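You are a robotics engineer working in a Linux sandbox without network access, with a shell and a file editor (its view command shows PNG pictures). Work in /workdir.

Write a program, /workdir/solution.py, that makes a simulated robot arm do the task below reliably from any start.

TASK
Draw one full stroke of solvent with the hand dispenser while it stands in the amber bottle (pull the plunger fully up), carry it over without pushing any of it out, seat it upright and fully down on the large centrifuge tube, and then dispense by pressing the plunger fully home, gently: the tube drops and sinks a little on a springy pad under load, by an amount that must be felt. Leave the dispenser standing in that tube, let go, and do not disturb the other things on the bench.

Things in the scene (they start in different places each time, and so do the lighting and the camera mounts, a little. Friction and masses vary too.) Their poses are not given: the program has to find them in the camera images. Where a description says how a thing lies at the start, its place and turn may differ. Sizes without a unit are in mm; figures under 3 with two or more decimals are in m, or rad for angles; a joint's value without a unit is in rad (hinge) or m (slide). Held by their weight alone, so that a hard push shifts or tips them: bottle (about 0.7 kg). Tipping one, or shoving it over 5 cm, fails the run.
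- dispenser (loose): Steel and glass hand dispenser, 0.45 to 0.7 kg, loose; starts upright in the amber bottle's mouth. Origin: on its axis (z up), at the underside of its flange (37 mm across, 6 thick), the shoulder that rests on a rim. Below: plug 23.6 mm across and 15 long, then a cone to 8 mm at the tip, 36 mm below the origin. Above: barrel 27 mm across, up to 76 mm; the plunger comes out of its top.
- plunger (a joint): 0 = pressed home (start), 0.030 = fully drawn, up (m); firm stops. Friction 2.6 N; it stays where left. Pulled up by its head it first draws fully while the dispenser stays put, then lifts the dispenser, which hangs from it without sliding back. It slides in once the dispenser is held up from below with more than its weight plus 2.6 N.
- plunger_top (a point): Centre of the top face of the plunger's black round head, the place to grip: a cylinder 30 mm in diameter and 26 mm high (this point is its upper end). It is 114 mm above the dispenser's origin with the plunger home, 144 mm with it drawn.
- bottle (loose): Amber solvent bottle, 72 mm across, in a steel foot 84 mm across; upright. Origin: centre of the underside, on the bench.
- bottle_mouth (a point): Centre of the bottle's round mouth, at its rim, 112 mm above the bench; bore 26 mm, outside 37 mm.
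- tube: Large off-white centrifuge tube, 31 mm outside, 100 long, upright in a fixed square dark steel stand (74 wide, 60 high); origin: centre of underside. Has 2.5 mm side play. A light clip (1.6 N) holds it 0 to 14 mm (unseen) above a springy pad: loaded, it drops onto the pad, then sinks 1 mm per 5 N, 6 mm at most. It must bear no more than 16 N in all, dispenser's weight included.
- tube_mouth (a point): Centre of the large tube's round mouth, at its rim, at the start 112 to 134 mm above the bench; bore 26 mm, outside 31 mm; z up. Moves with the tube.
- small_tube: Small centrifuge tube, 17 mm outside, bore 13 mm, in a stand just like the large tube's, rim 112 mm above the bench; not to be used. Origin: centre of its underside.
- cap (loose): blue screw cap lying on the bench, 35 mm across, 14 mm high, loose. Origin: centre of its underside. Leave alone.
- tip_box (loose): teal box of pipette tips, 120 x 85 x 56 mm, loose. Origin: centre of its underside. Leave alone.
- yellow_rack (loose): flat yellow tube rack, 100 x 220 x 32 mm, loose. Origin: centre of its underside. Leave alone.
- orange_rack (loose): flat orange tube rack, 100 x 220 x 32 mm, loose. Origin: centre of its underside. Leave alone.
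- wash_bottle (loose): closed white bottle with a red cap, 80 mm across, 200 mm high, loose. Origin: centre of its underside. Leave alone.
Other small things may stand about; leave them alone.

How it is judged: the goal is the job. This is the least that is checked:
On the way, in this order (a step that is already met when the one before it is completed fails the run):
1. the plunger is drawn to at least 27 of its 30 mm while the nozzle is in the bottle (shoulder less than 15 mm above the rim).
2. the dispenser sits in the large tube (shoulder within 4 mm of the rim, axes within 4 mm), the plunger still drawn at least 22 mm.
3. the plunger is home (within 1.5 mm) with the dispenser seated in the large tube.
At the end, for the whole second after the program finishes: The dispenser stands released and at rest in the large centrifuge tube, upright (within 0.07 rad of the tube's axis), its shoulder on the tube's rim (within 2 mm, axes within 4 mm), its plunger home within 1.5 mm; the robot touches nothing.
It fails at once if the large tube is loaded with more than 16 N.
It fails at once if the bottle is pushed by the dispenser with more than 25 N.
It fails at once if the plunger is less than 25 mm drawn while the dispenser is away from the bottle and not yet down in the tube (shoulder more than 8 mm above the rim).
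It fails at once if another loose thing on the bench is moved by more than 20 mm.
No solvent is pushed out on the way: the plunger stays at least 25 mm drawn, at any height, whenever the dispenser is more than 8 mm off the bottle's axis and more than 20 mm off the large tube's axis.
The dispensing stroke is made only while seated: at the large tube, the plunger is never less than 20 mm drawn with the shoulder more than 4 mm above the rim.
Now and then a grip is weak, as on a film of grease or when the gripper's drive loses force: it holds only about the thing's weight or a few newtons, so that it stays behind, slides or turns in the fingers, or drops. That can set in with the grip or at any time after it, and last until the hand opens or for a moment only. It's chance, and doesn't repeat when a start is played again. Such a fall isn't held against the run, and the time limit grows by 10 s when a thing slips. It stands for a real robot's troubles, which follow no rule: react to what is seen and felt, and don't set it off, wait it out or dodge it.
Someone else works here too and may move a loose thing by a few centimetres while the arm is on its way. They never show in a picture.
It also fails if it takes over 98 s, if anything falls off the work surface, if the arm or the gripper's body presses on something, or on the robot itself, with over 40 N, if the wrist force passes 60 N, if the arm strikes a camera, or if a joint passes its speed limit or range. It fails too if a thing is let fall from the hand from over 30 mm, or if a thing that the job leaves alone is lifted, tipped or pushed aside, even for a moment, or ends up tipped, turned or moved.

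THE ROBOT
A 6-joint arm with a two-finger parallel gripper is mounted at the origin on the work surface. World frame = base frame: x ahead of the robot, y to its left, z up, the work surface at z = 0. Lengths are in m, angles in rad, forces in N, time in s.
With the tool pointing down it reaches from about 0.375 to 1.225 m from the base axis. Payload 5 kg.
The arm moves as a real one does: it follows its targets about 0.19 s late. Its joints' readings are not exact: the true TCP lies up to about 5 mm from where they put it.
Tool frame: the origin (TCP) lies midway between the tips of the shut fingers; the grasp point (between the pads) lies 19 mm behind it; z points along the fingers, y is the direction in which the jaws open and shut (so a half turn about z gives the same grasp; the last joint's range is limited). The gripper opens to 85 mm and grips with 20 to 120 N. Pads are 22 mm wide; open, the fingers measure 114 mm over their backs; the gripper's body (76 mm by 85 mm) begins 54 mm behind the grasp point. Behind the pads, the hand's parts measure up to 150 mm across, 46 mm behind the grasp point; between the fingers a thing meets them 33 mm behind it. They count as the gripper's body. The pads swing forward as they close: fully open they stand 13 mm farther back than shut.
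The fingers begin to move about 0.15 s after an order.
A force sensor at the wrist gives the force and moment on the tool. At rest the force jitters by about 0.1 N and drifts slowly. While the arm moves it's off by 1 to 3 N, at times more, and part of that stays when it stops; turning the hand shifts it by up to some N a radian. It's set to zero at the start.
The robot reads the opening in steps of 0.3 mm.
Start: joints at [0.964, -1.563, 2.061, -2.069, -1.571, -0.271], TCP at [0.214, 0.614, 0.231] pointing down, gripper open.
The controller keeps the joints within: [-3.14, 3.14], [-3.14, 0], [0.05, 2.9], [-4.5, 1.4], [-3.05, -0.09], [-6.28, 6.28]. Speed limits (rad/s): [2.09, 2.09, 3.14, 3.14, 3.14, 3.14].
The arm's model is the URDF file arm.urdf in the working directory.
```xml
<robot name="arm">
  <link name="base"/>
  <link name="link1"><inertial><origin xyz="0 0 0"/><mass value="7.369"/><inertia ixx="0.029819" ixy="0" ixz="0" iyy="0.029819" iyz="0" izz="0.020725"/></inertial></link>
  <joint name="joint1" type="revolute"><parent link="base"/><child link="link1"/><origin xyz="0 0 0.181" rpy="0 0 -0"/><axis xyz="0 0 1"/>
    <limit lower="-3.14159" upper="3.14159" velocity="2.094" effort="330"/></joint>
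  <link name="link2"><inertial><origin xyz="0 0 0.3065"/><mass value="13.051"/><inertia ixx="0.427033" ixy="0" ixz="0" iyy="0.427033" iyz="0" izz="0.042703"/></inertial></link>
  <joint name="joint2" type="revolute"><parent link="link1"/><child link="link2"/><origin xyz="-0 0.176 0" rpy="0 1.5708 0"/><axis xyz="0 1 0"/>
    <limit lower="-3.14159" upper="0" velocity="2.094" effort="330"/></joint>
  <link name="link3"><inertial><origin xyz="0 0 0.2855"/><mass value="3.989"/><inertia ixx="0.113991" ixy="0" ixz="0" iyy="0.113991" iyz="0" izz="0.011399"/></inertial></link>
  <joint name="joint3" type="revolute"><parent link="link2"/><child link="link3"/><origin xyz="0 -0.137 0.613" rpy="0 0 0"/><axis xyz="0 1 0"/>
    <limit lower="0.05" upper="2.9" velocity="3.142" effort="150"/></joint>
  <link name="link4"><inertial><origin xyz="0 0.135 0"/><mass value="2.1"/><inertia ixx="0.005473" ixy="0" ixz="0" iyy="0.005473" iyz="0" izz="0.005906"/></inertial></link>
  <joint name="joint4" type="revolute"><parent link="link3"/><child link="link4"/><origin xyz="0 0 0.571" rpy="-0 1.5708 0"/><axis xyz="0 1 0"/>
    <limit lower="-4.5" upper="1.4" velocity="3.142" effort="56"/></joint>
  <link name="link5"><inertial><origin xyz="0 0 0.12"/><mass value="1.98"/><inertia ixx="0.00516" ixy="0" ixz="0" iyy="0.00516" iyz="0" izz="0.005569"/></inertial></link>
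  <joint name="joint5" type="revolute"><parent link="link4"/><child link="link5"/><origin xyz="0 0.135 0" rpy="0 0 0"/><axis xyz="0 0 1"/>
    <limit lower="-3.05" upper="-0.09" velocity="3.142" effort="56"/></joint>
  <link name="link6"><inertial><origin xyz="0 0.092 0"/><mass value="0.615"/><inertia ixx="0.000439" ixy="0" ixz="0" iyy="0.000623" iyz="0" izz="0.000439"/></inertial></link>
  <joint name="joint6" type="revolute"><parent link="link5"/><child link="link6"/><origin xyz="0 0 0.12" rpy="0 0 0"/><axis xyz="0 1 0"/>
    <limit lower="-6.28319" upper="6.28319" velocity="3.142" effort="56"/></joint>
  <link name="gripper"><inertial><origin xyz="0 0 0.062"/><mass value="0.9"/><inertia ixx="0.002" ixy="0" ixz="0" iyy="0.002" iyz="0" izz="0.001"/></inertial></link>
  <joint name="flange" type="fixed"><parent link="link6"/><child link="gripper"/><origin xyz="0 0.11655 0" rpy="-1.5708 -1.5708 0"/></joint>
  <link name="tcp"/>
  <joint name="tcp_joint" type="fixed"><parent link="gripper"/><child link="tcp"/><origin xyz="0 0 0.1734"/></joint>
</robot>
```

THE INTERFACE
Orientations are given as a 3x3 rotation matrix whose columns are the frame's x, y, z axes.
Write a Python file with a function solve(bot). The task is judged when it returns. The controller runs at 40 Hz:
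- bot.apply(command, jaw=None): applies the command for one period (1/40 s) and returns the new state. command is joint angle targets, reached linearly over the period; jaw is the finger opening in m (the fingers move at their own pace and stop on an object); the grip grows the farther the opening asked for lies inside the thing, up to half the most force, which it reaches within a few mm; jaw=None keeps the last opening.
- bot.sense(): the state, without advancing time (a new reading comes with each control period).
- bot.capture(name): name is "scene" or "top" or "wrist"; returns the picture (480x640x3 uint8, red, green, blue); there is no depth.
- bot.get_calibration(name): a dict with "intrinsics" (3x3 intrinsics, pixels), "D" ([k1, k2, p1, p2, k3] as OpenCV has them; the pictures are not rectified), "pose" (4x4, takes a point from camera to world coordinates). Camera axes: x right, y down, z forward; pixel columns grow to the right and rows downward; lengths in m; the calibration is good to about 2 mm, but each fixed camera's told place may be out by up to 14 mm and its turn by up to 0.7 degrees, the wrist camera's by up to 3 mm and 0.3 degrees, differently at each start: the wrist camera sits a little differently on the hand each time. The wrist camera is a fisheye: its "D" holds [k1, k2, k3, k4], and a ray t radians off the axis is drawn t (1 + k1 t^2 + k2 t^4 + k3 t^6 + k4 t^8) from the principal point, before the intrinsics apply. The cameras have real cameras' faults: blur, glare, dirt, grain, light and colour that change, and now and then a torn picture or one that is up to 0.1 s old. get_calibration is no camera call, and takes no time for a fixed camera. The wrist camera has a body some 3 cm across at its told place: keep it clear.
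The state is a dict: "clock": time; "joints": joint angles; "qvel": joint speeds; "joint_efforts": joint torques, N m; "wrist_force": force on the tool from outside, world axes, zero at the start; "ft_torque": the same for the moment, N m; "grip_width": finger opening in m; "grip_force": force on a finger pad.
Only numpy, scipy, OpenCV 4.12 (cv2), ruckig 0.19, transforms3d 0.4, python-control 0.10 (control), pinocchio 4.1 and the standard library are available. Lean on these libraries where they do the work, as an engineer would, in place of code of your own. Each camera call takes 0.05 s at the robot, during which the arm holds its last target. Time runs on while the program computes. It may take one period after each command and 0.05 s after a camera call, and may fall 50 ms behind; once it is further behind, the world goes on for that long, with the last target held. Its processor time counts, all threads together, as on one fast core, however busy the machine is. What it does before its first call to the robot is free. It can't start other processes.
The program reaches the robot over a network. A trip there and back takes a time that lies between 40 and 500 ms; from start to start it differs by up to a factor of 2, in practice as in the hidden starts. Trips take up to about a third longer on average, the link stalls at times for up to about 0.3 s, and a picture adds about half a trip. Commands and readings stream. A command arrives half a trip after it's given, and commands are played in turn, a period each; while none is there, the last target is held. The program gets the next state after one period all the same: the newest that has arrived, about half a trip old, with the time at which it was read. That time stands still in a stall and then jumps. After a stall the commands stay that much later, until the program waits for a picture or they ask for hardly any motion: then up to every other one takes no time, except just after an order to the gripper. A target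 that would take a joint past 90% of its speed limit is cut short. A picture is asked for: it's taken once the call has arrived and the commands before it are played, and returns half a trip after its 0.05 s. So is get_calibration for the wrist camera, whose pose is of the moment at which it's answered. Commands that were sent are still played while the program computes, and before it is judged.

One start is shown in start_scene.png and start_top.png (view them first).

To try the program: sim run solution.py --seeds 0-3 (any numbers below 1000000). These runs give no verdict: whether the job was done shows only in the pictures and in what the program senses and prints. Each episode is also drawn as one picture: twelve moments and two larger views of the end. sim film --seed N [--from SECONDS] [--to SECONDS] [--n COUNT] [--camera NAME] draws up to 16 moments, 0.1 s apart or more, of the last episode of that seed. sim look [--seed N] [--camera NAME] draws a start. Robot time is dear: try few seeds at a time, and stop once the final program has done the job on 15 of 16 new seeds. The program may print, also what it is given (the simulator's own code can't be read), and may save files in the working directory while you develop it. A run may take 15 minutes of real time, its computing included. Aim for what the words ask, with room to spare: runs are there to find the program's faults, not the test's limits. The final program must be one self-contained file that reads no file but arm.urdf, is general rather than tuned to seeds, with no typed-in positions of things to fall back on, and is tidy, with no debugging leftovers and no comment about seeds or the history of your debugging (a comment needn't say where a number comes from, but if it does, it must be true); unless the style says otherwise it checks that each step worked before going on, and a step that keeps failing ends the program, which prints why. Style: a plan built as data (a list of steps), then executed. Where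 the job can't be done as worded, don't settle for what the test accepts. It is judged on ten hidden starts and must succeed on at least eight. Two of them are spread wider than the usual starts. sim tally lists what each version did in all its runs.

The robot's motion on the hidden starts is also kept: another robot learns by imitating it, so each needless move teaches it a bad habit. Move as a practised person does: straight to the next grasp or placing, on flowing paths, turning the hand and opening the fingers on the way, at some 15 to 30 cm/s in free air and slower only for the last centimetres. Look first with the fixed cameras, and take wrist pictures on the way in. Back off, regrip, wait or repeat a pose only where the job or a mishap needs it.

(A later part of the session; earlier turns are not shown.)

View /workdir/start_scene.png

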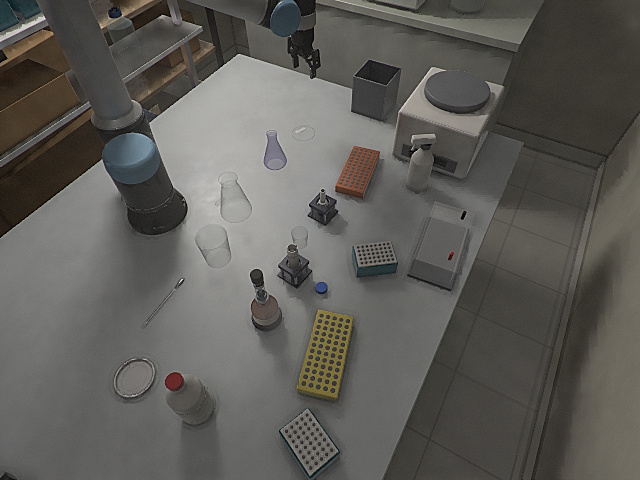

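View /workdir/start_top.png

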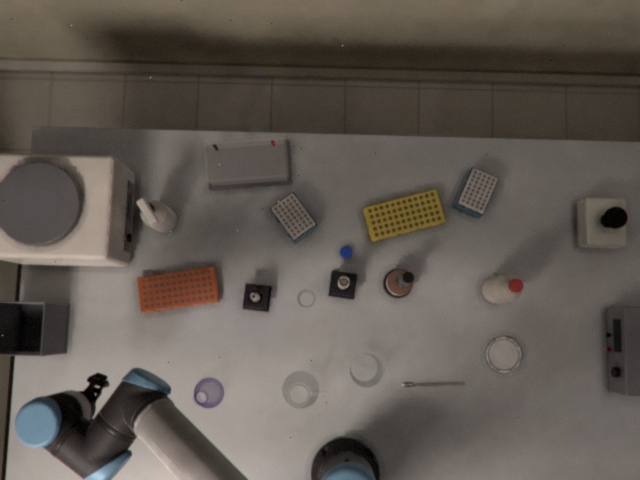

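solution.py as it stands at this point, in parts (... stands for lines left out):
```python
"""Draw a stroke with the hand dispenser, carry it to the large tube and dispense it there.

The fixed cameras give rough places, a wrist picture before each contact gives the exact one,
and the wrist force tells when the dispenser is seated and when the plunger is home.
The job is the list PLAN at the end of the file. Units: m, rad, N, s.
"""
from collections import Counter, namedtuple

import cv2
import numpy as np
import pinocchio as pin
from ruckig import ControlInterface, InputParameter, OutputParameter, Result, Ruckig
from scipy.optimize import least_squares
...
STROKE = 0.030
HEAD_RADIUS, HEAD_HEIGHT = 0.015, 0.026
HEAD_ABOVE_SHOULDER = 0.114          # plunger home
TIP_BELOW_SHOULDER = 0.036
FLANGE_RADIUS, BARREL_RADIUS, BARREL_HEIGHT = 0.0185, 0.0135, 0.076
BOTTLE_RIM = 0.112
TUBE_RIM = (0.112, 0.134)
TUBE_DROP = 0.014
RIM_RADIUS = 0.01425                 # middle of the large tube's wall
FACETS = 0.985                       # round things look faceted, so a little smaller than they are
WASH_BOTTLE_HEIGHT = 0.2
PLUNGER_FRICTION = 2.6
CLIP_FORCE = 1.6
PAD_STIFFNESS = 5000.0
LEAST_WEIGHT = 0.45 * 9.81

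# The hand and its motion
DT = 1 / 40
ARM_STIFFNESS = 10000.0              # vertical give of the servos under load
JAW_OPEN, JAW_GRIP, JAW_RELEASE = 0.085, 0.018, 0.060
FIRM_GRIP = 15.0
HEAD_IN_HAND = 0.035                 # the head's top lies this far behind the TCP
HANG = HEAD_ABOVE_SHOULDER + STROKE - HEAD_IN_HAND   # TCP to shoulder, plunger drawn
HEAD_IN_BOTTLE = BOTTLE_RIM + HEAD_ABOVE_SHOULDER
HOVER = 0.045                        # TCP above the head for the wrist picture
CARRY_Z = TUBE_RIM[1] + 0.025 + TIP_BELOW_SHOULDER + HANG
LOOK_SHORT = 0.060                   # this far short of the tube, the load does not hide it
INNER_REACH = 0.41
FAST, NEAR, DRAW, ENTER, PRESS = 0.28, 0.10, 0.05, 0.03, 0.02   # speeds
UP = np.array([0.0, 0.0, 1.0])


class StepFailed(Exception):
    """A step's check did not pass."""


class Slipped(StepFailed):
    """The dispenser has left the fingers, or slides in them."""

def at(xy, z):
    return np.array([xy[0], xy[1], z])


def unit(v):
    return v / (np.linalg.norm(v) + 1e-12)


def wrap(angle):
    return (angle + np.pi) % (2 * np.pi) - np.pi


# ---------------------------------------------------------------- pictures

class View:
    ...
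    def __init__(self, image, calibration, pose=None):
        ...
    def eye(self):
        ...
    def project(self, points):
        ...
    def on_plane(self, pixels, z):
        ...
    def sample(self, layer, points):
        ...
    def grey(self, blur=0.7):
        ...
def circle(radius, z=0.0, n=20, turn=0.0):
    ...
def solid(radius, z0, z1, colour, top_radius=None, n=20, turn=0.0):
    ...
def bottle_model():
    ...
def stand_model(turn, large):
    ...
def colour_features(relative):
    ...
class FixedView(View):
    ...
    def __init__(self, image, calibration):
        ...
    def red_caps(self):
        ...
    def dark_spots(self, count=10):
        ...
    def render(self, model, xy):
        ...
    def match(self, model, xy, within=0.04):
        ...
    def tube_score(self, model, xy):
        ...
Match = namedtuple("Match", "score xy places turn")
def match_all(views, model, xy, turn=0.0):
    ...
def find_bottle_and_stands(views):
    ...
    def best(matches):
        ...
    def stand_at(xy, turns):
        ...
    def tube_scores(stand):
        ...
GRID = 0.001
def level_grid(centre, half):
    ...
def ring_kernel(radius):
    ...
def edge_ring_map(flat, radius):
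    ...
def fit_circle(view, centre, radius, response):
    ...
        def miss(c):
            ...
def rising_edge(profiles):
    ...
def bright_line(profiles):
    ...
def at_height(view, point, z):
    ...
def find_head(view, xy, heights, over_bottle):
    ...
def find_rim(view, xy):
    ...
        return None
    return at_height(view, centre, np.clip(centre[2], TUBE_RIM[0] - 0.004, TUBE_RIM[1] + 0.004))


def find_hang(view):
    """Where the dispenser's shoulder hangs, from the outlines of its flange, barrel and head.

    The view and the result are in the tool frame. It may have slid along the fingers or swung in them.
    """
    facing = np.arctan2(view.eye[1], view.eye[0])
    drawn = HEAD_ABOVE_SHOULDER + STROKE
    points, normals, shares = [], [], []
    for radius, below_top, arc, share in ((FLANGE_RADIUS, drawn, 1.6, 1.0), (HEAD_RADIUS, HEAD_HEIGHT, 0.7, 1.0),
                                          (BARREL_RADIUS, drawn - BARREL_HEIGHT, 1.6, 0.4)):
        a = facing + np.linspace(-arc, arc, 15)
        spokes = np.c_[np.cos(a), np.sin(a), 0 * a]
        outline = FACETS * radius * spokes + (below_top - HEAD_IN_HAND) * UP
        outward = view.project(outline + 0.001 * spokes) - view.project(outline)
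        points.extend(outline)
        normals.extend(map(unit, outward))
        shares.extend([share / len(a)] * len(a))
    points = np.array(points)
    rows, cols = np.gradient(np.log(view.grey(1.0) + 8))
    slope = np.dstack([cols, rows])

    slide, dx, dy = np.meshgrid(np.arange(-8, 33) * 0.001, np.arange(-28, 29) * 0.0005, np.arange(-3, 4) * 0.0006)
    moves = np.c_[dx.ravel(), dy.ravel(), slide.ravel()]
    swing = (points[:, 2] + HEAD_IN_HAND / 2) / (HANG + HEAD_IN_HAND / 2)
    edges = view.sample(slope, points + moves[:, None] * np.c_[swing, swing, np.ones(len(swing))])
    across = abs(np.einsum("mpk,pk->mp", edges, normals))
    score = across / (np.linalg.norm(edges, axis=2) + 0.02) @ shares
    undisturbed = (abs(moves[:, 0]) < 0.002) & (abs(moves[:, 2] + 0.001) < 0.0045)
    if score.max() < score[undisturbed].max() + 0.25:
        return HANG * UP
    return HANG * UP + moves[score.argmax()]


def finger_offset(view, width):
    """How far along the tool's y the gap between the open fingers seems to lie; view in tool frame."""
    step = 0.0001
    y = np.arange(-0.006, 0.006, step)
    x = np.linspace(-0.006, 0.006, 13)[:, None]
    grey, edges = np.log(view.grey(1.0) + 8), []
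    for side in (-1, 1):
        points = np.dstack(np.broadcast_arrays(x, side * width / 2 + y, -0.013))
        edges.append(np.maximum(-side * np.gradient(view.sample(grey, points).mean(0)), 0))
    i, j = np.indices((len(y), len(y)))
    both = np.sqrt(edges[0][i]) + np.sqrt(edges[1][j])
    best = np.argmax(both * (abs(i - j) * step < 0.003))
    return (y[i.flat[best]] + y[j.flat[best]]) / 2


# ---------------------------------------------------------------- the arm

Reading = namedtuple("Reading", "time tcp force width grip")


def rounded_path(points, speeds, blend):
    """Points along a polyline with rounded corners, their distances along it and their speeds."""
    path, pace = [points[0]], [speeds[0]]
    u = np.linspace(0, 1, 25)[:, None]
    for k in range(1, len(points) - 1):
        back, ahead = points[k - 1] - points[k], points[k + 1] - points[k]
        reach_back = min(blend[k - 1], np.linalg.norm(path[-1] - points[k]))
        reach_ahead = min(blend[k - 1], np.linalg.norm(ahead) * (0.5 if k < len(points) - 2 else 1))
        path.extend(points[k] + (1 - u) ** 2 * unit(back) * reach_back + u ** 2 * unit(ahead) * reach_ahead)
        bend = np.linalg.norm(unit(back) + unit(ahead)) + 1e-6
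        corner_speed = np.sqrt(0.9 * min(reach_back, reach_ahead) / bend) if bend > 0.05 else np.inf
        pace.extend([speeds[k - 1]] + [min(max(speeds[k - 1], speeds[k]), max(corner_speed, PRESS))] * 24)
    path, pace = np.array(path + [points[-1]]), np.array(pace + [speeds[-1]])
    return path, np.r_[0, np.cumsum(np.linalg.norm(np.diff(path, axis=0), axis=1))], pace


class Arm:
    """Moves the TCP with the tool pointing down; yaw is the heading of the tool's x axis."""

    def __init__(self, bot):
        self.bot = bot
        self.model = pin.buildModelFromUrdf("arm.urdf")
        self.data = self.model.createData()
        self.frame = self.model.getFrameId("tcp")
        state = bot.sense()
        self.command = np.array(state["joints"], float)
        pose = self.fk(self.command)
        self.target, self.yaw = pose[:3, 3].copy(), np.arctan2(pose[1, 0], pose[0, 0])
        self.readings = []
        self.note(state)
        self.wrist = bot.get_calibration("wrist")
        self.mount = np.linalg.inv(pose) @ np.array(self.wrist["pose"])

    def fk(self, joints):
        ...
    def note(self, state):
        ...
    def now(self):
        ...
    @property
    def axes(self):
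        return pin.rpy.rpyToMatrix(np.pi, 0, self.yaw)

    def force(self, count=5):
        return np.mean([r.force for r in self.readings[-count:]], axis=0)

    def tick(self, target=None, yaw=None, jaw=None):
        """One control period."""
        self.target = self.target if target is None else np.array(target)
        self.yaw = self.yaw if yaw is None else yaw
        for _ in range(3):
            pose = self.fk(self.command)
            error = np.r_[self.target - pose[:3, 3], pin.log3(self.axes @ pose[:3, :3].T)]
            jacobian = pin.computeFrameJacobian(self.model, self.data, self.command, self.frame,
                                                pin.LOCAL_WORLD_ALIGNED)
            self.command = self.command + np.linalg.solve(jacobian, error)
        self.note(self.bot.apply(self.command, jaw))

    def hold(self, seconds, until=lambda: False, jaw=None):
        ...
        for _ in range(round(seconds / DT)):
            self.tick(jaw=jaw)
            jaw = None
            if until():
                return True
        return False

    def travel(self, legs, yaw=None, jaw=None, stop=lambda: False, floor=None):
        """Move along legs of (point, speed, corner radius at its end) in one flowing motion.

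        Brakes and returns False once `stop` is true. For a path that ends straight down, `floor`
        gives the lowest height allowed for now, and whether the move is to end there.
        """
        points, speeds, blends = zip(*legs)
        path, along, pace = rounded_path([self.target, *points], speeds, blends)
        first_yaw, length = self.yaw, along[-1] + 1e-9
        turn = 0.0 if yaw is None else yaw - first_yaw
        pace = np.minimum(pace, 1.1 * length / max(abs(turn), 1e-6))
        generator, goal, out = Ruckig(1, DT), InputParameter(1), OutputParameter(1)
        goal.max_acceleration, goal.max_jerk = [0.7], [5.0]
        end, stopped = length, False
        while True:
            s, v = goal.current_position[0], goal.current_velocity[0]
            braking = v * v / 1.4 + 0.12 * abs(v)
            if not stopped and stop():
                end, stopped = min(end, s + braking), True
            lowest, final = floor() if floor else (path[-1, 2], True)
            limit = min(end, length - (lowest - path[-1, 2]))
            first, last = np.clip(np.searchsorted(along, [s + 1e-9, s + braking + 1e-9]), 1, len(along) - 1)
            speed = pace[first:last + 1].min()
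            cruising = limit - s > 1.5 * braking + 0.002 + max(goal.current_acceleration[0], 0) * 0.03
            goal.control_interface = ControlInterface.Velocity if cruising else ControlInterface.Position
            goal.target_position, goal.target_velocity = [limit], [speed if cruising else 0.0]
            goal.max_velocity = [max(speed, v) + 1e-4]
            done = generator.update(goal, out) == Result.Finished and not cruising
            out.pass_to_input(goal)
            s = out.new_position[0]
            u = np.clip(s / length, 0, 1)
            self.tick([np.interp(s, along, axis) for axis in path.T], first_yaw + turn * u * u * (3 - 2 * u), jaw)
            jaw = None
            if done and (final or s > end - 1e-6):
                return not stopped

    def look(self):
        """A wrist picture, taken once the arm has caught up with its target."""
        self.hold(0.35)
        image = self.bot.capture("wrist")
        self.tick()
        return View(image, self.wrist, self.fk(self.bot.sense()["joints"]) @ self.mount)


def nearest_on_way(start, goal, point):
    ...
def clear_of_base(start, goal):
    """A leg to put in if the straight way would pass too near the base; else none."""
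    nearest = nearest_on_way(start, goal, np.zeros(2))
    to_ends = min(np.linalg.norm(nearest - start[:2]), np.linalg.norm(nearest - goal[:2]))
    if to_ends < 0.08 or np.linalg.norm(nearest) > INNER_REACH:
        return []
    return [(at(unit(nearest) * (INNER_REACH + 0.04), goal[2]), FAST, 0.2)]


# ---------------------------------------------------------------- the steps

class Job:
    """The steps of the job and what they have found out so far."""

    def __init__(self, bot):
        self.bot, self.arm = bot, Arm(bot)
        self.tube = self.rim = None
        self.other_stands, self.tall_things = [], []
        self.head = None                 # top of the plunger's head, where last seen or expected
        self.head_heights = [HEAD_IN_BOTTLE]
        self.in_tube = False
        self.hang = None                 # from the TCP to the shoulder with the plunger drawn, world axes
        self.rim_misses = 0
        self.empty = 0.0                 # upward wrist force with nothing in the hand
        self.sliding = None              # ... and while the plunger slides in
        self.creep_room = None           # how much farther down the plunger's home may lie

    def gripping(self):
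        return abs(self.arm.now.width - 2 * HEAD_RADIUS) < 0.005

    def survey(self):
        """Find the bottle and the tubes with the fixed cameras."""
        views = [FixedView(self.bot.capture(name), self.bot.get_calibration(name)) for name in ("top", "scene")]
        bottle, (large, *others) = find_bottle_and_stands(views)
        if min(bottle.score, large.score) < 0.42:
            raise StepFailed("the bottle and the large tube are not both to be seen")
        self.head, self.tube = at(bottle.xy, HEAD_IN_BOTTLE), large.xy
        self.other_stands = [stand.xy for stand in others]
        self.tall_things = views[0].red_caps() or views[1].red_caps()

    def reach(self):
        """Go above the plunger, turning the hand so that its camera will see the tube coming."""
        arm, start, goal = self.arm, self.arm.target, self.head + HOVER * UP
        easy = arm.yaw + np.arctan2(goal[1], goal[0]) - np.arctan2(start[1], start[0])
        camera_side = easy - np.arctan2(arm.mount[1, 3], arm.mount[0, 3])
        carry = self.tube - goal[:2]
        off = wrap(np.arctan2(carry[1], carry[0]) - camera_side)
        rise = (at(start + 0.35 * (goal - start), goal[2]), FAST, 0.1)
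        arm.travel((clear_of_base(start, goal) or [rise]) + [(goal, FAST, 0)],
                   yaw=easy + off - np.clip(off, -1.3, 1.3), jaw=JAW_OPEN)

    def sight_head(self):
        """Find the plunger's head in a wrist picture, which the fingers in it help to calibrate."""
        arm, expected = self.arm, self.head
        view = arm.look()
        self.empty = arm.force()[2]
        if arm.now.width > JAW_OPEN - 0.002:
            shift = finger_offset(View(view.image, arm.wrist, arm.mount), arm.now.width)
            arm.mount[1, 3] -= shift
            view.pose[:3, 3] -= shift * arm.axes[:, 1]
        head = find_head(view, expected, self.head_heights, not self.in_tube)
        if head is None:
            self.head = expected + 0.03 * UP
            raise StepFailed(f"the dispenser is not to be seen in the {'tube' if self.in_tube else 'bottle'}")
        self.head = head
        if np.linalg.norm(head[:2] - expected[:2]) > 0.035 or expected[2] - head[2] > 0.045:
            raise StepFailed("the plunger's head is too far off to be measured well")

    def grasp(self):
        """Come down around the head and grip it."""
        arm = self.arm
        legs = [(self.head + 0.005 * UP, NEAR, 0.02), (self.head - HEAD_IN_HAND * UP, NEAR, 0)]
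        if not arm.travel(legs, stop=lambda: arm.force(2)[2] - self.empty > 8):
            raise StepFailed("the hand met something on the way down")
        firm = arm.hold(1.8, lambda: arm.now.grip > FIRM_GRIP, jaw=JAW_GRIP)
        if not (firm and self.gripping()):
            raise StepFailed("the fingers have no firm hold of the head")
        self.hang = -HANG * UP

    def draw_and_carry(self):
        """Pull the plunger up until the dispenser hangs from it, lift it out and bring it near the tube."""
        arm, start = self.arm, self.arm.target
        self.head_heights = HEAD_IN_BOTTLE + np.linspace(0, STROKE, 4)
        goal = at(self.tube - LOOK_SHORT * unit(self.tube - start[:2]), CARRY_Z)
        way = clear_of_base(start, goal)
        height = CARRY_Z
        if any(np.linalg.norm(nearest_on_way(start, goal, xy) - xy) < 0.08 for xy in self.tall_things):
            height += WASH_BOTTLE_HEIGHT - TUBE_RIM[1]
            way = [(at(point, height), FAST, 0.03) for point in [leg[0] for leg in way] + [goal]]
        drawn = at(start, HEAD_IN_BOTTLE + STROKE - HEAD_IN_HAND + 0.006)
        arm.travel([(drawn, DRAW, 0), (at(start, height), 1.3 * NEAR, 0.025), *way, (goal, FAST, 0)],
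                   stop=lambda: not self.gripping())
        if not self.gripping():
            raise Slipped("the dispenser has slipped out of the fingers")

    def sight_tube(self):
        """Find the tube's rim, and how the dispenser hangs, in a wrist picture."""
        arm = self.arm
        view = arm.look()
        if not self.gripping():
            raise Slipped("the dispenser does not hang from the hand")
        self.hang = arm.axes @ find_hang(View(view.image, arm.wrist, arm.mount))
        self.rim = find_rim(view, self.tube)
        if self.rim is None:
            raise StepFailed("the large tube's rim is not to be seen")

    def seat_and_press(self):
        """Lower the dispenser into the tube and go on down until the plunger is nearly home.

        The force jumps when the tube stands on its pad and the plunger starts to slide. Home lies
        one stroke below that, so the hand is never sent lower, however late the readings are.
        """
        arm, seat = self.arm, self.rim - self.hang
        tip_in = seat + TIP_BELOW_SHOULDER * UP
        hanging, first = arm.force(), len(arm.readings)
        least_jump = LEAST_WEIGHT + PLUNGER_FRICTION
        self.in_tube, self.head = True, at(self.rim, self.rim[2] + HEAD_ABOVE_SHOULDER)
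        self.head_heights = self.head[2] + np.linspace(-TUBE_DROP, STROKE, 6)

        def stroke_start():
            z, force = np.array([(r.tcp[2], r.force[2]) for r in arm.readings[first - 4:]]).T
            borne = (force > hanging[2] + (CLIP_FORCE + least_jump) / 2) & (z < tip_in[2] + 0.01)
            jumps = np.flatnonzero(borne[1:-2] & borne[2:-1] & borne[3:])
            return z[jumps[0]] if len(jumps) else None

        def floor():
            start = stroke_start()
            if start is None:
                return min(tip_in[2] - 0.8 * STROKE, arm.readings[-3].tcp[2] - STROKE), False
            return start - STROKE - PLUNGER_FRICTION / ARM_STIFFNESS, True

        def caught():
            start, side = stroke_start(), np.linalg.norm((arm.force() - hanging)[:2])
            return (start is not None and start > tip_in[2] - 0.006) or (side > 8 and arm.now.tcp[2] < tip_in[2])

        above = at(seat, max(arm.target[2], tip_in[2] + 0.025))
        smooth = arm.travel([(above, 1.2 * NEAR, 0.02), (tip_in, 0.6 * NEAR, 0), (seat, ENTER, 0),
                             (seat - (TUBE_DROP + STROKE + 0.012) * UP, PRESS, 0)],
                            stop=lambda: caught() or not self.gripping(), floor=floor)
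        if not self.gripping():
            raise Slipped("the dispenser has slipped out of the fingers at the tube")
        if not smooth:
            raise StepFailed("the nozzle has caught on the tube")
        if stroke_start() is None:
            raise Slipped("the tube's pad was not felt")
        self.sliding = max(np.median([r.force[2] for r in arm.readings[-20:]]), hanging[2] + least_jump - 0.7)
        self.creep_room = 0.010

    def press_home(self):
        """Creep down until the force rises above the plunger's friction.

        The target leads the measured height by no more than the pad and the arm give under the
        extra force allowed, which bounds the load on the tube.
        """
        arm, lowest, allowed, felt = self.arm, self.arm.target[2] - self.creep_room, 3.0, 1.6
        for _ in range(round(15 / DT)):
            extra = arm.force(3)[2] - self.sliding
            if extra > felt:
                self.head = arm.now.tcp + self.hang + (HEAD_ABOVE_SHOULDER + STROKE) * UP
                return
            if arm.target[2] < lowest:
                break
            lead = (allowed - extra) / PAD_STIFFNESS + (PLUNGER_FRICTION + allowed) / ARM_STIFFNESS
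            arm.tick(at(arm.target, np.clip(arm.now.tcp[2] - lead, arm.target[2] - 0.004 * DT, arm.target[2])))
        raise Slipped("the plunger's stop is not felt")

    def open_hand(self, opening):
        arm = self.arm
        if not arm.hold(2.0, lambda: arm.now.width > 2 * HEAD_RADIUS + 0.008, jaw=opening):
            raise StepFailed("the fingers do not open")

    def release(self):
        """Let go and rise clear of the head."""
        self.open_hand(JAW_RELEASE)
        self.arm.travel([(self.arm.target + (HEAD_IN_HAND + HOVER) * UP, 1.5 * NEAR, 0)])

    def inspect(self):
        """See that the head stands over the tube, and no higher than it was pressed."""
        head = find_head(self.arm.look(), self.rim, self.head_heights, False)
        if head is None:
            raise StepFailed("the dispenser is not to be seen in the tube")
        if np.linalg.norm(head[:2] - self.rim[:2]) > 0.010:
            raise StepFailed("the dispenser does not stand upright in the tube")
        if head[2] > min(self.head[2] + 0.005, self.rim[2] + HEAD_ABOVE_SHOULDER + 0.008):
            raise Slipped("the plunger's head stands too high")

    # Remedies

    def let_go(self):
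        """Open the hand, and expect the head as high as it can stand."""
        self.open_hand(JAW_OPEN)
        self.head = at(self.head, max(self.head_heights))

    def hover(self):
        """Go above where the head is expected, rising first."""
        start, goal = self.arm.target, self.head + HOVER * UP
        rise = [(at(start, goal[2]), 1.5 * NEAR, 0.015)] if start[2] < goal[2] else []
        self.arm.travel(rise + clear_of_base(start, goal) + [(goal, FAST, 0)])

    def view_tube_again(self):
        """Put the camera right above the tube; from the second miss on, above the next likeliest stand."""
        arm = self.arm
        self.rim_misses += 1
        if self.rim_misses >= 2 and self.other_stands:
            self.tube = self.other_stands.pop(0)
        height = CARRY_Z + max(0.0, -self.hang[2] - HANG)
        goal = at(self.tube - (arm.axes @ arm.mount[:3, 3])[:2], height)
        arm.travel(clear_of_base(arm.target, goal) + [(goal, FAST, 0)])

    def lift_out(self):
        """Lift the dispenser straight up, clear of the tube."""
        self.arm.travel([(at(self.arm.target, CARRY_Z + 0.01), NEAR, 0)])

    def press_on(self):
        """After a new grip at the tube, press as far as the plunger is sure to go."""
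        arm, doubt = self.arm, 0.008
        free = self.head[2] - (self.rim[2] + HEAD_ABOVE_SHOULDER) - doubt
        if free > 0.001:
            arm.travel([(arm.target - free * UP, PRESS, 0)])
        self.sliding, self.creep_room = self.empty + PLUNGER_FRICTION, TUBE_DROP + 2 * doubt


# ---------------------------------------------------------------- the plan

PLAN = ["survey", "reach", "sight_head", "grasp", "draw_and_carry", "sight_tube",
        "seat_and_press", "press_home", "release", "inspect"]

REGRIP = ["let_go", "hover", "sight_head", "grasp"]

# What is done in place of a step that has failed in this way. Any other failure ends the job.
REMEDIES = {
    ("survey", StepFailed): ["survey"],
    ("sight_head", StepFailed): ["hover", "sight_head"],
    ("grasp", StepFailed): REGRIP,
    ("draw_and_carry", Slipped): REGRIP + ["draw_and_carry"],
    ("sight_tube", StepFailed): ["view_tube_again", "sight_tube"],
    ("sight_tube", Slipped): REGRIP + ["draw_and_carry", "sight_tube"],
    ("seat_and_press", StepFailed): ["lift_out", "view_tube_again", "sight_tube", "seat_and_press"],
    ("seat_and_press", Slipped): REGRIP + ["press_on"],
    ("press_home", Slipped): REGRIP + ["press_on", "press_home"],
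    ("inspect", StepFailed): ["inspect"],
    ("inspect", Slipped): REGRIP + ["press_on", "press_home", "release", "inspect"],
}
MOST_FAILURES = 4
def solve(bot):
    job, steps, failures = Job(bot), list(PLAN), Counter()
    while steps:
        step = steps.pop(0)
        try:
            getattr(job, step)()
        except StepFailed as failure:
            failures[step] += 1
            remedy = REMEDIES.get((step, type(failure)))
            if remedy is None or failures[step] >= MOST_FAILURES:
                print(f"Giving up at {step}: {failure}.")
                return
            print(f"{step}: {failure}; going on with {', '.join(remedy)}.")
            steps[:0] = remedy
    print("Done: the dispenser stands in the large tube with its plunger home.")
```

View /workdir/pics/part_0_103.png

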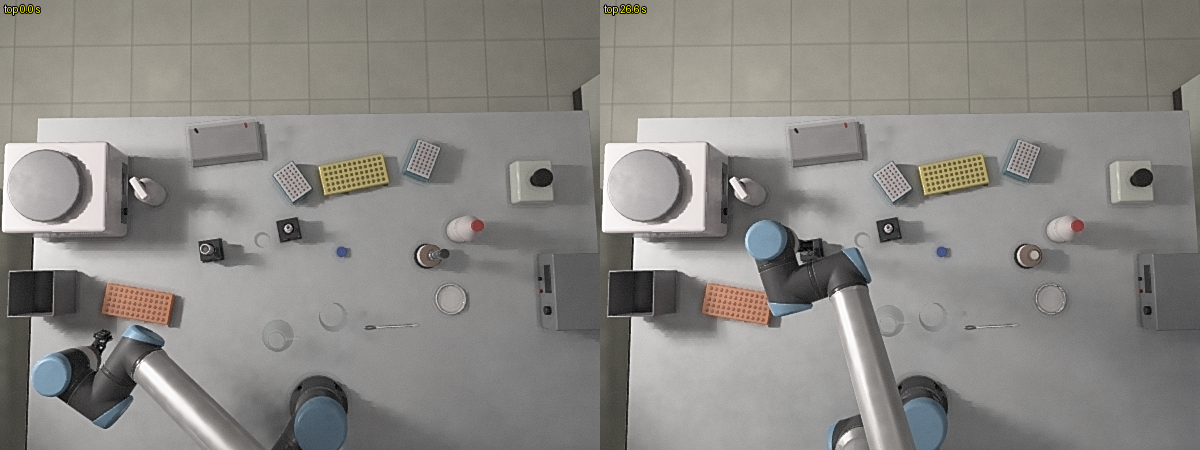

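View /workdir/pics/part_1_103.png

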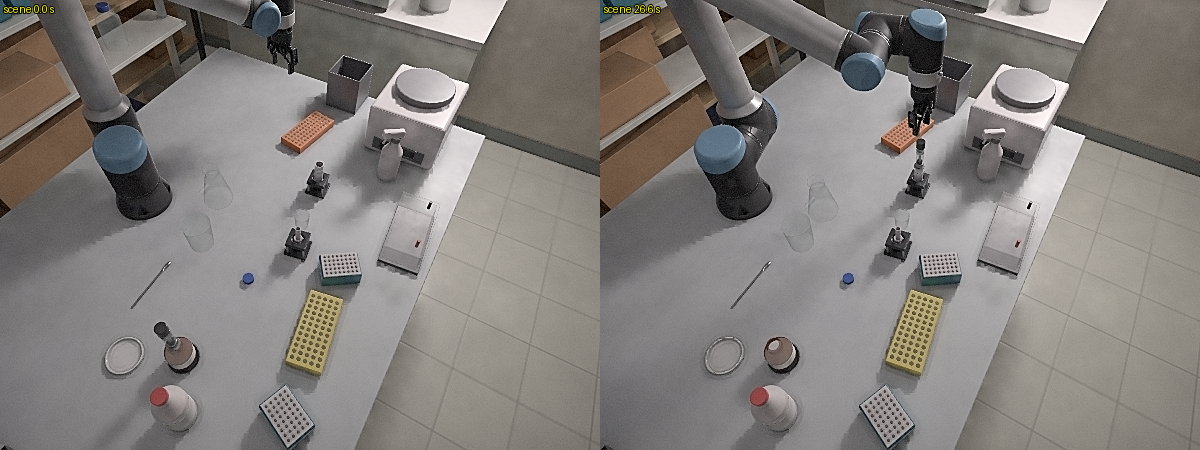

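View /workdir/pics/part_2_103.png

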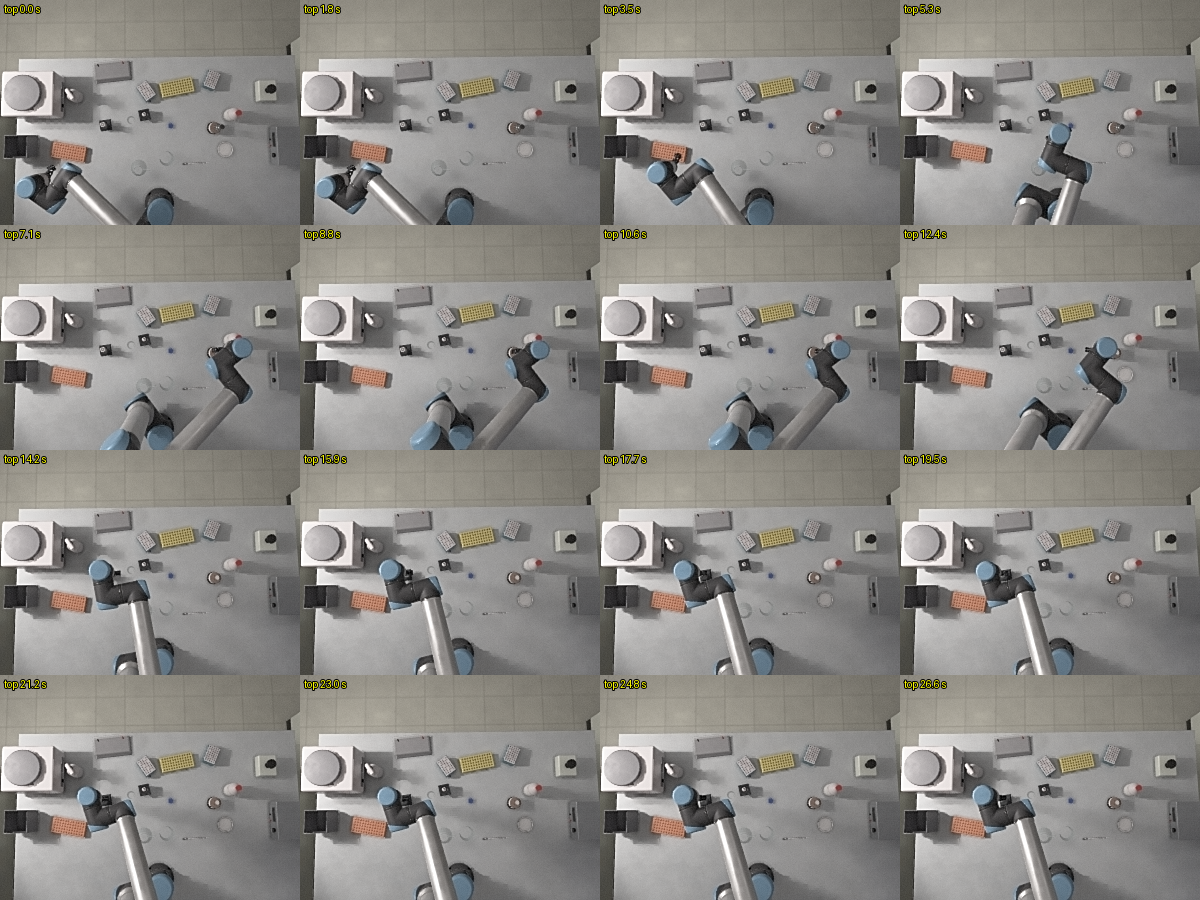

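```bash
cd /workdir; sim film --seed 103 --from 5.2 --to 7.0 --n 6 --camera scene
cat > dev/swing.py <<'E'
import numpy as np
def solve(bot):
    q0=np.array(bot.sense()['joints']);q1=np.array([-0.75,-1.35,1.75,-1.97,-1.571,q0[5]])
    for u in np.minimum(np.arange(1,90)/80,1): bot.apply(q0+(q1-q0)*u*u*(3-2*u))
E
sim run dev/swing.py --seeds 300-319 | tail -1; sim tally | tail -1
```

View /workdir/pics/part_3_103.png

```text
picture: /workdir/pics/part_3_103.png
20 run
version 16, dev/swing.py: 20 runs, on seeds 300-319; peak wrist force 6 N, highest fall 0 mm, largest shift of a thing to be left alone 20 mm
```

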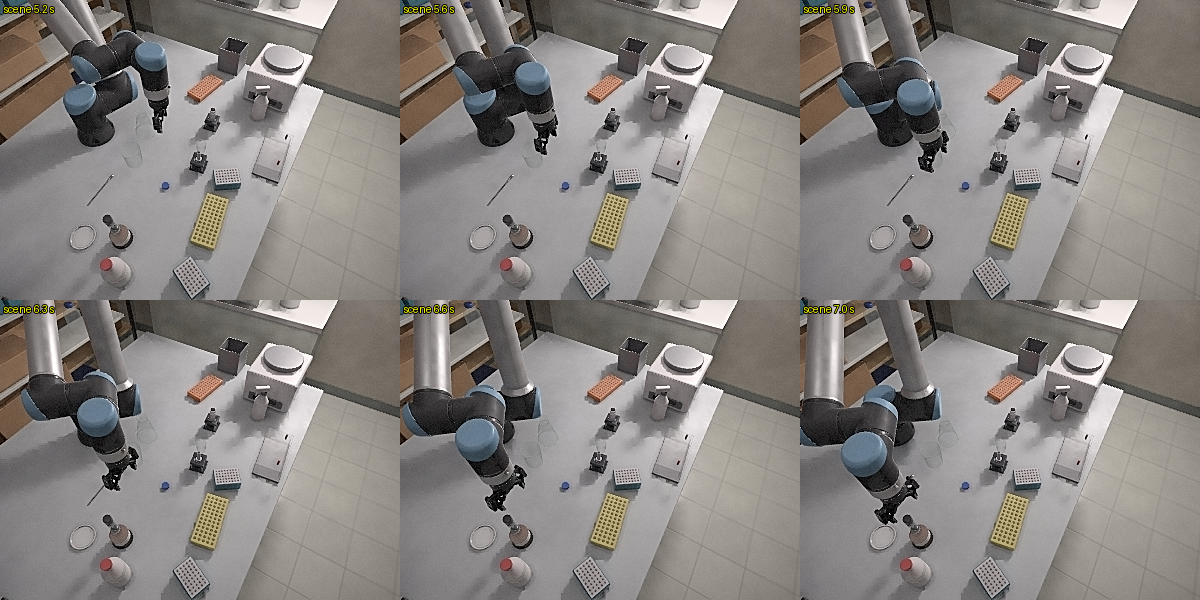

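```bash
cd /workdir; cp solution.py dev/v15.py; python - <<'E'
s=open('solution.py').read()
def rep(a,b):
    global s
    assert s.count(a)==1,(s.count(a),a)
    s=s.replace(a,b)
rep("""The job is the list PLAN""","""For places far to the right the hand leans over, so that the arm's shoulder need not swing out
over the bench in front of the base, where glassware stands that the cameras hardly see.
The job is the list PLAN""")
rep("HEAD_IN_HAND = 0.035                 # the head's top lies this far behind the TCP","GRASP_BEHIND_TCP = 0.019\nHEAD_IN_HAND = 0.016                 # the head's top lies this far above the grasp point")
rep("# TCP to shoulder, plunger drawn","# grasp point to shoulder, plunger drawn")
rep("HOVER = 0.045                        # TCP above the head for the wrist picture","HOVER = 0.064                        # grasp point back from the head for the wrist picture")
rep("INNER_REACH = 0.41\n","""INNER_REACH = 0.41
WRIST_OFFSET = 0.174                 # the wrist lies this far to the left of the plane that joint 1 turns
HAND_LENGTH = 0.271                  # wrist to grasp point
LEAST_JOINT1 = -0.62                 # keeps the shoulder housing off the bench in front of the base
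MOST_LEAN = 1.08
""")
rep("""def wrap(angle):""","""def heading(angle):
    return np.array([np.cos(angle), np.sin(angle), 0.0])


def wrap(angle):""")
rep("swing = (points[:, 2] + HEAD_IN_HAND / 2) / (HANG + HEAD_IN_HAND / 2)","swing = points[:, 2] / HANG")
rep("The view and the result are in the tool frame. It may have slid along the fingers or swung in them.","It may have slid or swung in the fingers. The hand points down; view and result are in its frame.")
rep("side * width / 2 + y, -0.013)","side * width / 2 + y, GRASP_BEHIND_TCP - 0.013)")
rep("How far along the tool's y the gap between the open fingers seems to lie; view in tool frame.","How far along the hand's y the gap between the open fingers seems to lie; view in the hand's frame.")
s=s.replace('"time tcp force','"time place force').replace("r.tcp[2]","r.place[2]").replace("now.tcp","now.place").replace("].tcp[2]","].place[2]")
rep('''"""Moves the TCP with the tool pointing down; yaw is the heading of the tool's x axis."""''',
'''"""Moves the hand's frame: the tool's axes at the grasp point.

    Its turn is (yaw, lean): the fingers point down, swung by `lean` toward the heading `yaw`. The
    jaws always close level, and the camera is on the side toward that heading.
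    """''')
rep("""        self.frame = self.model.getFrameId("tcp")
""","""        tcp = self.model.frames[self.model.getFrameId("tcp")]
        grasp = tcp.placement * pin.SE3(np.eye(3), -GRASP_BEHIND_TCP * UP)
        self.frame = self.model.addFrame(pin.Frame("grasp", tcp.parentJoint, grasp, pin.FrameType.OP_FRAME))
        self.data = self.model.createData()
""")
rep("""        self.data = self.model.createData()
        tcp""","        tcp")
rep("self.target, self.yaw = pose[:3, 3].copy(), np.arctan2(pose[1, 0], pose[0, 0])","self.target, self.turn = pose[:3, 3].copy(), np.array([np.arctan2(pose[1, 0], pose[0, 0]), 0.0])")
rep("return pin.rpy.rpyToMatrix(np.pi, 0, self.yaw)","return hand_axes(self.turn)")
rep("def tick(self, target=None, yaw=None, jaw=None)","def tick(self, target=None, turn=None, jaw=None)")
rep("self.yaw = self.yaw if yaw is None else yaw","self.turn = self.turn if turn is None else turn")
rep("def travel(self, legs, yaw=None,","def travel(self, legs, turn=None,")
rep("""        first_yaw, length = self.yaw, along[-1] + 1e-9
        turn = 0.0 if yaw is None else yaw - first_yaw
        pace = np.minimum(pace, 1.1 * length / max(abs(turn), 1e-6))
""","""        first_turn, length = self.turn, along[-1] + 1e-9
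        change = np.zeros(2) if turn is None else turn - first_turn
        pace = np.minimum(pace, length / max(abs(change[0]) / 1.1, abs(change[1]) / 0.6, 1e-6))
""")
rep("""            self.tick([np.interp(s, along, axis) for axis in path.T], first_yaw + turn * u * u * (3 - 2 * u), jaw)
""","""            eased = (u * u * (3 - 2 * u)) ** np.array([1, 2])      # the lean follows the yaw
            self.tick([np.interp(s, along, axis) for axis in path.T], first_turn + change * eased, jaw)
""")
rep('''        self.tick()
        return View(image''','''        self.tick()
        if self.now.width > JAW_OPEN - 0.002:
            self.mount[1, 3] -= finger_offset(View(image, self.wrist, self.mount), self.now.width)
        return View(image''')
rep('"""A wrist picture, taken once the arm has caught up with its target."""','"""A wrist picture, taken once the arm has caught up. Wide open fingers in it correct the mount."""')
rep("def rounded_path(",'''def hand_axes(turn):
    return pin.rpy.rpyToMatrix(np.pi, -turn[1], turn[0])


def lean_needed(xy):
    """The least lean to the right with which the hand gets to xy without joint 1 passing its bound."""
    short = WRIST_OFFSET - heading(LEAST_JOINT1 + np.pi / 2)[:2] @ xy[:2]
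    return np.arcsin(np.clip(short / HAND_LENGTH, 0, np.sin(MOST_LEAN)))


def leaning_turn(xy, lean):
    """The hand's turn at xy when it leans to the right, square to the arm's plane."""
    aside = WRIST_OFFSET - HAND_LENGTH * np.sin(lean)
    joint1 = np.arctan2(xy[1], xy[0]) - np.arcsin(aside / np.hypot(xy[0], xy[1]))
    return np.array([joint1 - np.pi / 2, lean])


def rounded_path(''')
rep("# from the TCP to the shoulder with the plunger drawn, world axes","# grasp point to shoulder with the plunger drawn, world axes")
rep("        self.in_tube = False\n","        self.in_tube = False\n        self.lean = 0.0                  # one for the whole job, so that the dispenser stays upright\n")
a=s.index("    def reach(self)");b=s.index("        head = find_head(view, expected")
s=s[:a]+'''    def turn_at(self, xy):
        """The hand's turn for work at xy."""
        return leaning_turn(xy, self.lean) if self.lean else self.arm.turn

    def hover_point(self, turn):
        return self.head - HOVER * hand_axes(turn)[:, 2]

    def look_short(self):
        return LOOK_SHORT + 0.11 * np.sin(self.lean)

    def fly_to(self, goal, turn):
        """Cross the bench with the hand open, gaining the goal's height early."""
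        start = self.arm.target
        rise = (at(start + 0.35 * (goal - start), max(goal[2], start[2])), FAST, 0.1)
        self.arm.travel((clear_of_base(start, goal) or [rise]) + [(goal, FAST, 0)], turn, JAW_OPEN)

    def preview_tube(self):
        """Look at the tube on the way in, if the leaning hand would hide it during the carry."""
        turn = self.turn_at(self.tube)
        ahead = heading(turn[0])
        if not self.lean or (self.tube - self.head[:2]) @ ahead[:2] > 0.8 * self.look_short():
            return
        self.fly_to(at(self.tube, HEAD_IN_BOTTLE + HOVER) - 0.085 * np.sin(self.lean) * ahead, turn)
        self.rim = find_rim(self.arm.look(), self.tube)
        if self.rim is None:
            raise StepFailed("the large tube's rim is not to be seen yet")

    def reach(self):
        """Go to the plunger. An upright hand turns no more than lets its camera see the tube coming."""
        arm, turn = self.arm, self.turn_at(self.head)
        if not self.lean:
            easy = turn[0] + np.arctan2(self.head[1], self.head[0]) - np.arctan2(arm.target[1], arm.target[0])
            camera_side = easy - np.arctan2(arm.mount[1, 3], arm.mount[0, 3])
            carry = self.tube - self.head[:2]
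            off = wrap(np.arctan2(carry[1], carry[0]) - camera_side)
            turn = np.array([easy + off - np.clip(off, -1.3, 1.3), 0.0])
        self.fly_to(self.hover_point(turn), turn)

    def sight_head(self):
        """Find the plunger's head in a wrist picture."""
        arm, expected = self.arm, self.head
        view = arm.look()
        self.empty = arm.force()[2]
'''+s[b:]
rep("""        self.head = head
        if np.linalg""","""        self.head = head
        if not self.in_tube and lean_needed(head) > self.lean + 0.07:
            self.lean = lean_needed(head)
            raise StepFailed("the bottle stands farther to the right than expected")
        if np.linalg""")
rep("""        self.tall_things = views[0].red_caps() or views[1].red_caps()
""","""        self.tall_things = views[0].red_caps() or views[1].red_caps()
        self.lean = max(lean_needed(bottle.xy), lean_needed(large.xy))
""")
rep("""        arm = self.arm
        legs = [(self.head + 0.005 * UP, NEAR, 0.02), (self.head - HEAD_IN_HAND * UP, NEAR, 0)]
        if not arm.travel(legs, stop=lambda: arm.force(2)[2] - self.empty > 8):""","""        arm, goal = self.arm, self.head - HEAD_IN_HAND * UP
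        free = arm.force()
        legs = [(goal - 0.04 * arm.axes[:, 2], NEAR, 0.02), (goal, NEAR, 0)]
        if not arm.travel(legs, stop=lambda: np.linalg.norm(arm.force(3) - free) > 8):""")
rep('"""Come down around the head and grip it."""','"""Come in around the head and grip it."""')
rep("on the way down\")","on the way in\")")
rep("""        goal = at(self.tube - LOOK_SHORT * unit(self.tube - start[:2]), CARRY_Z)
""","""        turn = self.turn_at(self.tube)
        if self.rim is None:
            ahead = heading(turn[0])[:2] if self.lean else unit(self.tube - start[:2])
            goal = at(self.tube - self.look_short() * ahead, CARRY_Z)
        else:
            goal = at(self.rim, CARRY_Z)
""")
rep("*way, (goal, FAST, 0)],\n                   stop=","*way, (goal, FAST, 0)],\n                   turn, stop=")
rep("""        arm = self.arm
        view = arm.look()
        if not self.gripping():""","""        arm = self.arm
        if self.rim is not None:
            return
        view = arm.look()
        if not self.gripping():""")
rep("Find the tube's rim, and how the dispenser hangs, in a wrist picture.","Find the tube's rim if it is not known yet, and how the dispenser hangs if that can be seen.")
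rep("        self.hang = arm.axes @ find_hang","        if not self.lean:\n            self.hang = arm.axes @ find_hang")
a=s.index("        hanging, first = arm.force()");b=s.index("        def floor():")
s=s[:a]+'''        first = len(arm.readings) - 5
        least_jump = LEAST_WEIGHT + PLUNGER_FRICTION
        self.in_tube, self.head = True, at(self.rim, self.rim[2] + HEAD_ABOVE_SHOULDER)
        self.head_heights = self.head[2] + np.linspace(-TUBE_DROP, STROKE, 6)

        def hanging():
            clear = [r.force for r in arm.readings[first:] if r.place[2] > tip_in[2]]
            return np.median(clear or [arm.readings[first].force], axis=0)

        def stroke_start():
            z, force = np.array([(r.place[2], r.force[2]) for r in arm.readings[first:]]).T
            borne = (force > hanging()[2] + (CLIP_FORCE + least_jump) / 2) & (z < tip_in[2] + 0.01)
            jumps = np.flatnonzero(borne[1:-2] & borne[2:-1] & borne[3:])
            return z[jumps[0]] if len(jumps) else None

'''+s[b:]
rep("(arm.force() - hanging)","(arm.force() - hanging())")
rep("hanging[2] + least_jump - 0.7","hanging()[2] + least_jump - 1.0")
rep("""        self.arm.travel([(self.arm.target + (HEAD_IN_HAND + HOVER) * UP, 1.5 * NEAR, 0)])""","""        self.arm.travel([(self.hover_point(self.arm.turn), 1.5 * NEAR, 0)])""")
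rep("Let go and rise clear of the head.","Let go and draw back from the head.")
rep("""        start, goal = self.arm.target, self.head + HOVER * UP
""","""        turn = self.turn_at(self.head)
        start, goal = self.arm.target, self.hover_point(turn)
""")
rep("clear_of_base(start, goal) + [(goal, FAST, 0)])\n\n    def view","clear_of_base(start, goal) + [(goal, FAST, 0)], turn)\n\n    def view")
a=s.index("    def view_tube_again");b=s.index("    def lift_out")
s=s[:a]+'''    def view_tube_again(self):
        """Face the tube squarely; from the second miss on, the next likeliest stand within reach."""
        arm = self.arm
        self.rim, self.rim_misses = None, self.rim_misses + 1
        self.other_stands = [xy for xy in self.other_stands if lean_needed(xy) <= self.lean]
        if self.rim_misses >= 2 and self.other_stands:
            self.tube = self.other_stands.pop(0)
        turn = self.turn_at(self.tube)
        height = CARRY_Z + max(0.0, -self.hang[2] - HANG)
        goal = at(self.tube, height) - (self.look_short() + 0.015) * heading(turn[0])
        arm.travel(clear_of_base(arm.target, goal) + [(goal, FAST, 0)], turn)

'''+s[b:]
rep('''PLAN = ["survey", "reach", "sight_head", "grasp", "draw_and_carry", "sight_tube",
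        "seat_and_press",''','''PLAN = ["survey", "preview_tube", "reach", "sight_head", "grasp", "draw_and_carry",
        "sight_tube", "seat_and_press",''')
rep('''    ("sight_head", StepFailed)''','''    ("preview_tube", StepFailed): [],
    ("sight_head", StepFailed)''')
rep("{', '.join(remedy)}","{', '.join(remedy or steps[:1])}")
open('solution.py','w').write(s)
E
cat > dev/kin.py <<'E'
import sys;sys.path.insert(0,'.')
import pickle,glob,solution
from solution import *
d=pickle.load(open(sorted(glob.glob('dev/data/g*.pkl'))[0],'rb'))
class Bot:
    def __init__(s): s.q=d['s']['joints'].copy();s.t=0;s.Q=[]
    def sense(s): return dict(clock=s.t,joints=s.q,wrist_force=np.zeros(3),grip_width=.029,grip_force=50)
    def apply(s,c,jaw=None): s.q=c;s.t+=DT;s.Q.append(c);return s.sense()
    def get_calibration(s,n): return d['wrist_cal']
    def capture(s,n): return d['wrist']
rng=np.random.default_rng(0)
cases=[((.48,-.37),(.51,.35)),((.51,.35),(.48,-.37)),((.43,-.34),(.58,-.09)),((.68,-.14),(.46,-.13)),((.40,.36),(.40,-.26)),((.42,-.42),(.6,.3)),((.6,.3),(.42,-.42)),((.45,-.3),(.62,-.33)),((.62,-.33),(.45,-.3)),((.41,.1),(.42,-.15)),((.41,-.15),(.4,.3)),((.6,-.1),(.5,.2)),((.5,.2),(.6,-.1)),((.7,.4),(.45,-.35)),((.45,-.35),(.7,.4))]
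for B,T in cases:
    b=Bot();j=Job(b);j.head=at(B,.226);j.tube=np.array(T);j.lean=max(lean_needed(j.head),lean_needed(j.tube))
    solution.find_rim=lambda v,xy:at(xy,.12)
    j.preview_tube();pv=j.rim is not None;j.reach();t=b.t;j.grasp();j.draw_and_carry();j.rim=at(T,.12)
    j.arm.travel([(at(T,CARRY_Z),.1,.02),(at(T,.21),.1,0)])
    Q=np.array(b.Q);m,dt=j.arm.model,j.arm.data;W=[]
    for q in Q: pin.forwardKinematics(m,dt,q);W.append(dt.oMi[6].translation.copy())
    W=np.array(W)
    print(B,T,'lean %.0f'%np.degrees(j.lean),'preview',pv,'t %.1f'%t,'q1 %.3f'%Q[:,0].min(),'q3 %.2f'%Q[:,2].max(),'q5',Q[:,4].min().round(2),Q[:,4].max().round(2),'q6',Q[:,5].min().round(1),Q[:,5].max().round(1),'v',(abs(np.diff(Q,axis=0)).max(0)*40).round(1),'wrist r %.2f z %.2f'%(np.hypot(*W[:,:2].T).min(),W[:,2].min()))
E
python dev/kin.py
```

```text
(0.48, -0.37) (0.51, 0.35) lean 46 preview True t 5.9 q1 -0.620 q3 2.32 q5 -2.38 -1.57 q6 -0.3 1.8 v [0.6 0.3 0.3 0.7 1.  1.6] wrist r 0.51 z 0.40
(0.51, 0.35) (0.48, -0.37) lean 46 preview False t 2.4 q1 -0.620 q3 2.21 q5 -2.38 -1.57 q6 -0.3 2.0 v [0.5 0.3 0.2 0.6 1.  1.6] wrist r 0.57 z 0.40
(0.43, -0.34) (0.58, -0.09) lean 48 preview True t 5.2 q1 -0.621 q3 2.35 q5 -2.41 -1.57 q6 -0.3 1.8 v [0.5 0.4 0.3 0.5 0.8 1.3] wrist r 0.46 z 0.39
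(0.68, -0.14) (0.46, -0.13) lean 3 preview False t 3.7 q1 -0.620 q3 2.37 q5 -1.62 -1.57 q6 -0.3 1.7 v [0.6 0.5 0.4 0.2 0.  1. ] wrist r 0.48 z 0.48
(0.4, 0.36) (0.4, -0.26) lean 34 preview False t 2.3 q1 -0.620 q3 2.39 q5 -2.17 -1.57 q6 -0.3 2.0 v [0.6 0.2 0.2 0.4 0.8 1.6] wrist r 0.51 z 0.43
(0.42, -0.42) (0.6, 0.3) lean 62 preview True t 6.1 q1 -0.676 q3 2.35 q5 -2.65 -1.57 q6 -0.3 2.0 v [0.6 0.5 0.4 1.1 1.3 1.6] wrist r 0.53 z 0.34
(0.6, 0.3) (0.42, -0.42) lean 62 preview False t 2.5 q1 -0.676 q3 2.28 q5 -2.65 -1.57 q6 -0.3 2.2 v [0.5 0.5 0.3 1.  1.4 1.6] wrist r 0.57 z 0.34
(0.45, -0.3) (0.62, -0.33) lean 35 preview True t 5.7 q1 -0.620 q3 2.36 q5 -2.19 -1.57 q6 -0.3 1.7 v [0.6 0.4 0.4 0.3 0.5 1. ] wrist r 0.43 z 0.43
(0.62, -0.33) (0.45, -0.3) lean 35 preview True t 5.4 q1 -0.620 q3 2.39 q5 -2.19 -1.57 q6 -0.3 1.7 v [0.6 0.4 0.4 0.3 0.5 1.1] wrist r 0.41 z 0.43
(0.41, 0.1) (0.42, -0.15) lean 11 preview False t 3.0 q1 -0.620 q3 2.44 q5 -1.76 -1.57 q6 -0.3 1.8 v [0.6 0.3 0.2 0.3 0.2 1.3] wrist r 0.44 z 0.48
(0.41, -0.15) (0.4, 0.3) lean 12 preview True t 5.1 q1 -0.620 q3 2.42 q5 -1.79 -1.57 q6 -0.3 1.7 v [0.7 0.2 0.2 0.3 0.2 1.4] wrist r 0.45 z 0.47
(0.6, -0.1) (0.5, 0.2) lean 0 preview False t 3.4 q1 -0.455 q3 2.29 q5 -1.57 -1.57 q6 -0.8 -0.3 v [0.6 0.3 0.2 0.3 0.  0.5] wrist r 0.48 z 0.48
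(0.5, 0.2) (0.6, -0.1) lean 0 preview False t 2.3 q1 -0.455 q3 2.29 q5 -1.57 -1.57 q6 -0.3 0.3 v [0.5 0.3 0.2 0.3 0.  0.7] wrist r 0.53 z 0.48
(0.7, 0.4) (0.45, -0.35) lean 47 preview False t 2.5 q1 -0.620 q3 2.28 q5 -2.39 -1.57 q6 -0.3 2.1 v [0.5 0.4 0.5 0.7 1.  1.5] wrist r 0.60 z 0.40
(0.45, -0.35) (0.7, 0.4) lean 47 preview True t 6.3 q1 -0.620 q3 2.28 q5 -2.39 -1.57 q6 -0.3 1.9 v [0.5 0.4 0.5 0.7 1.  1.5] wrist r 0.57 z 0.40
```

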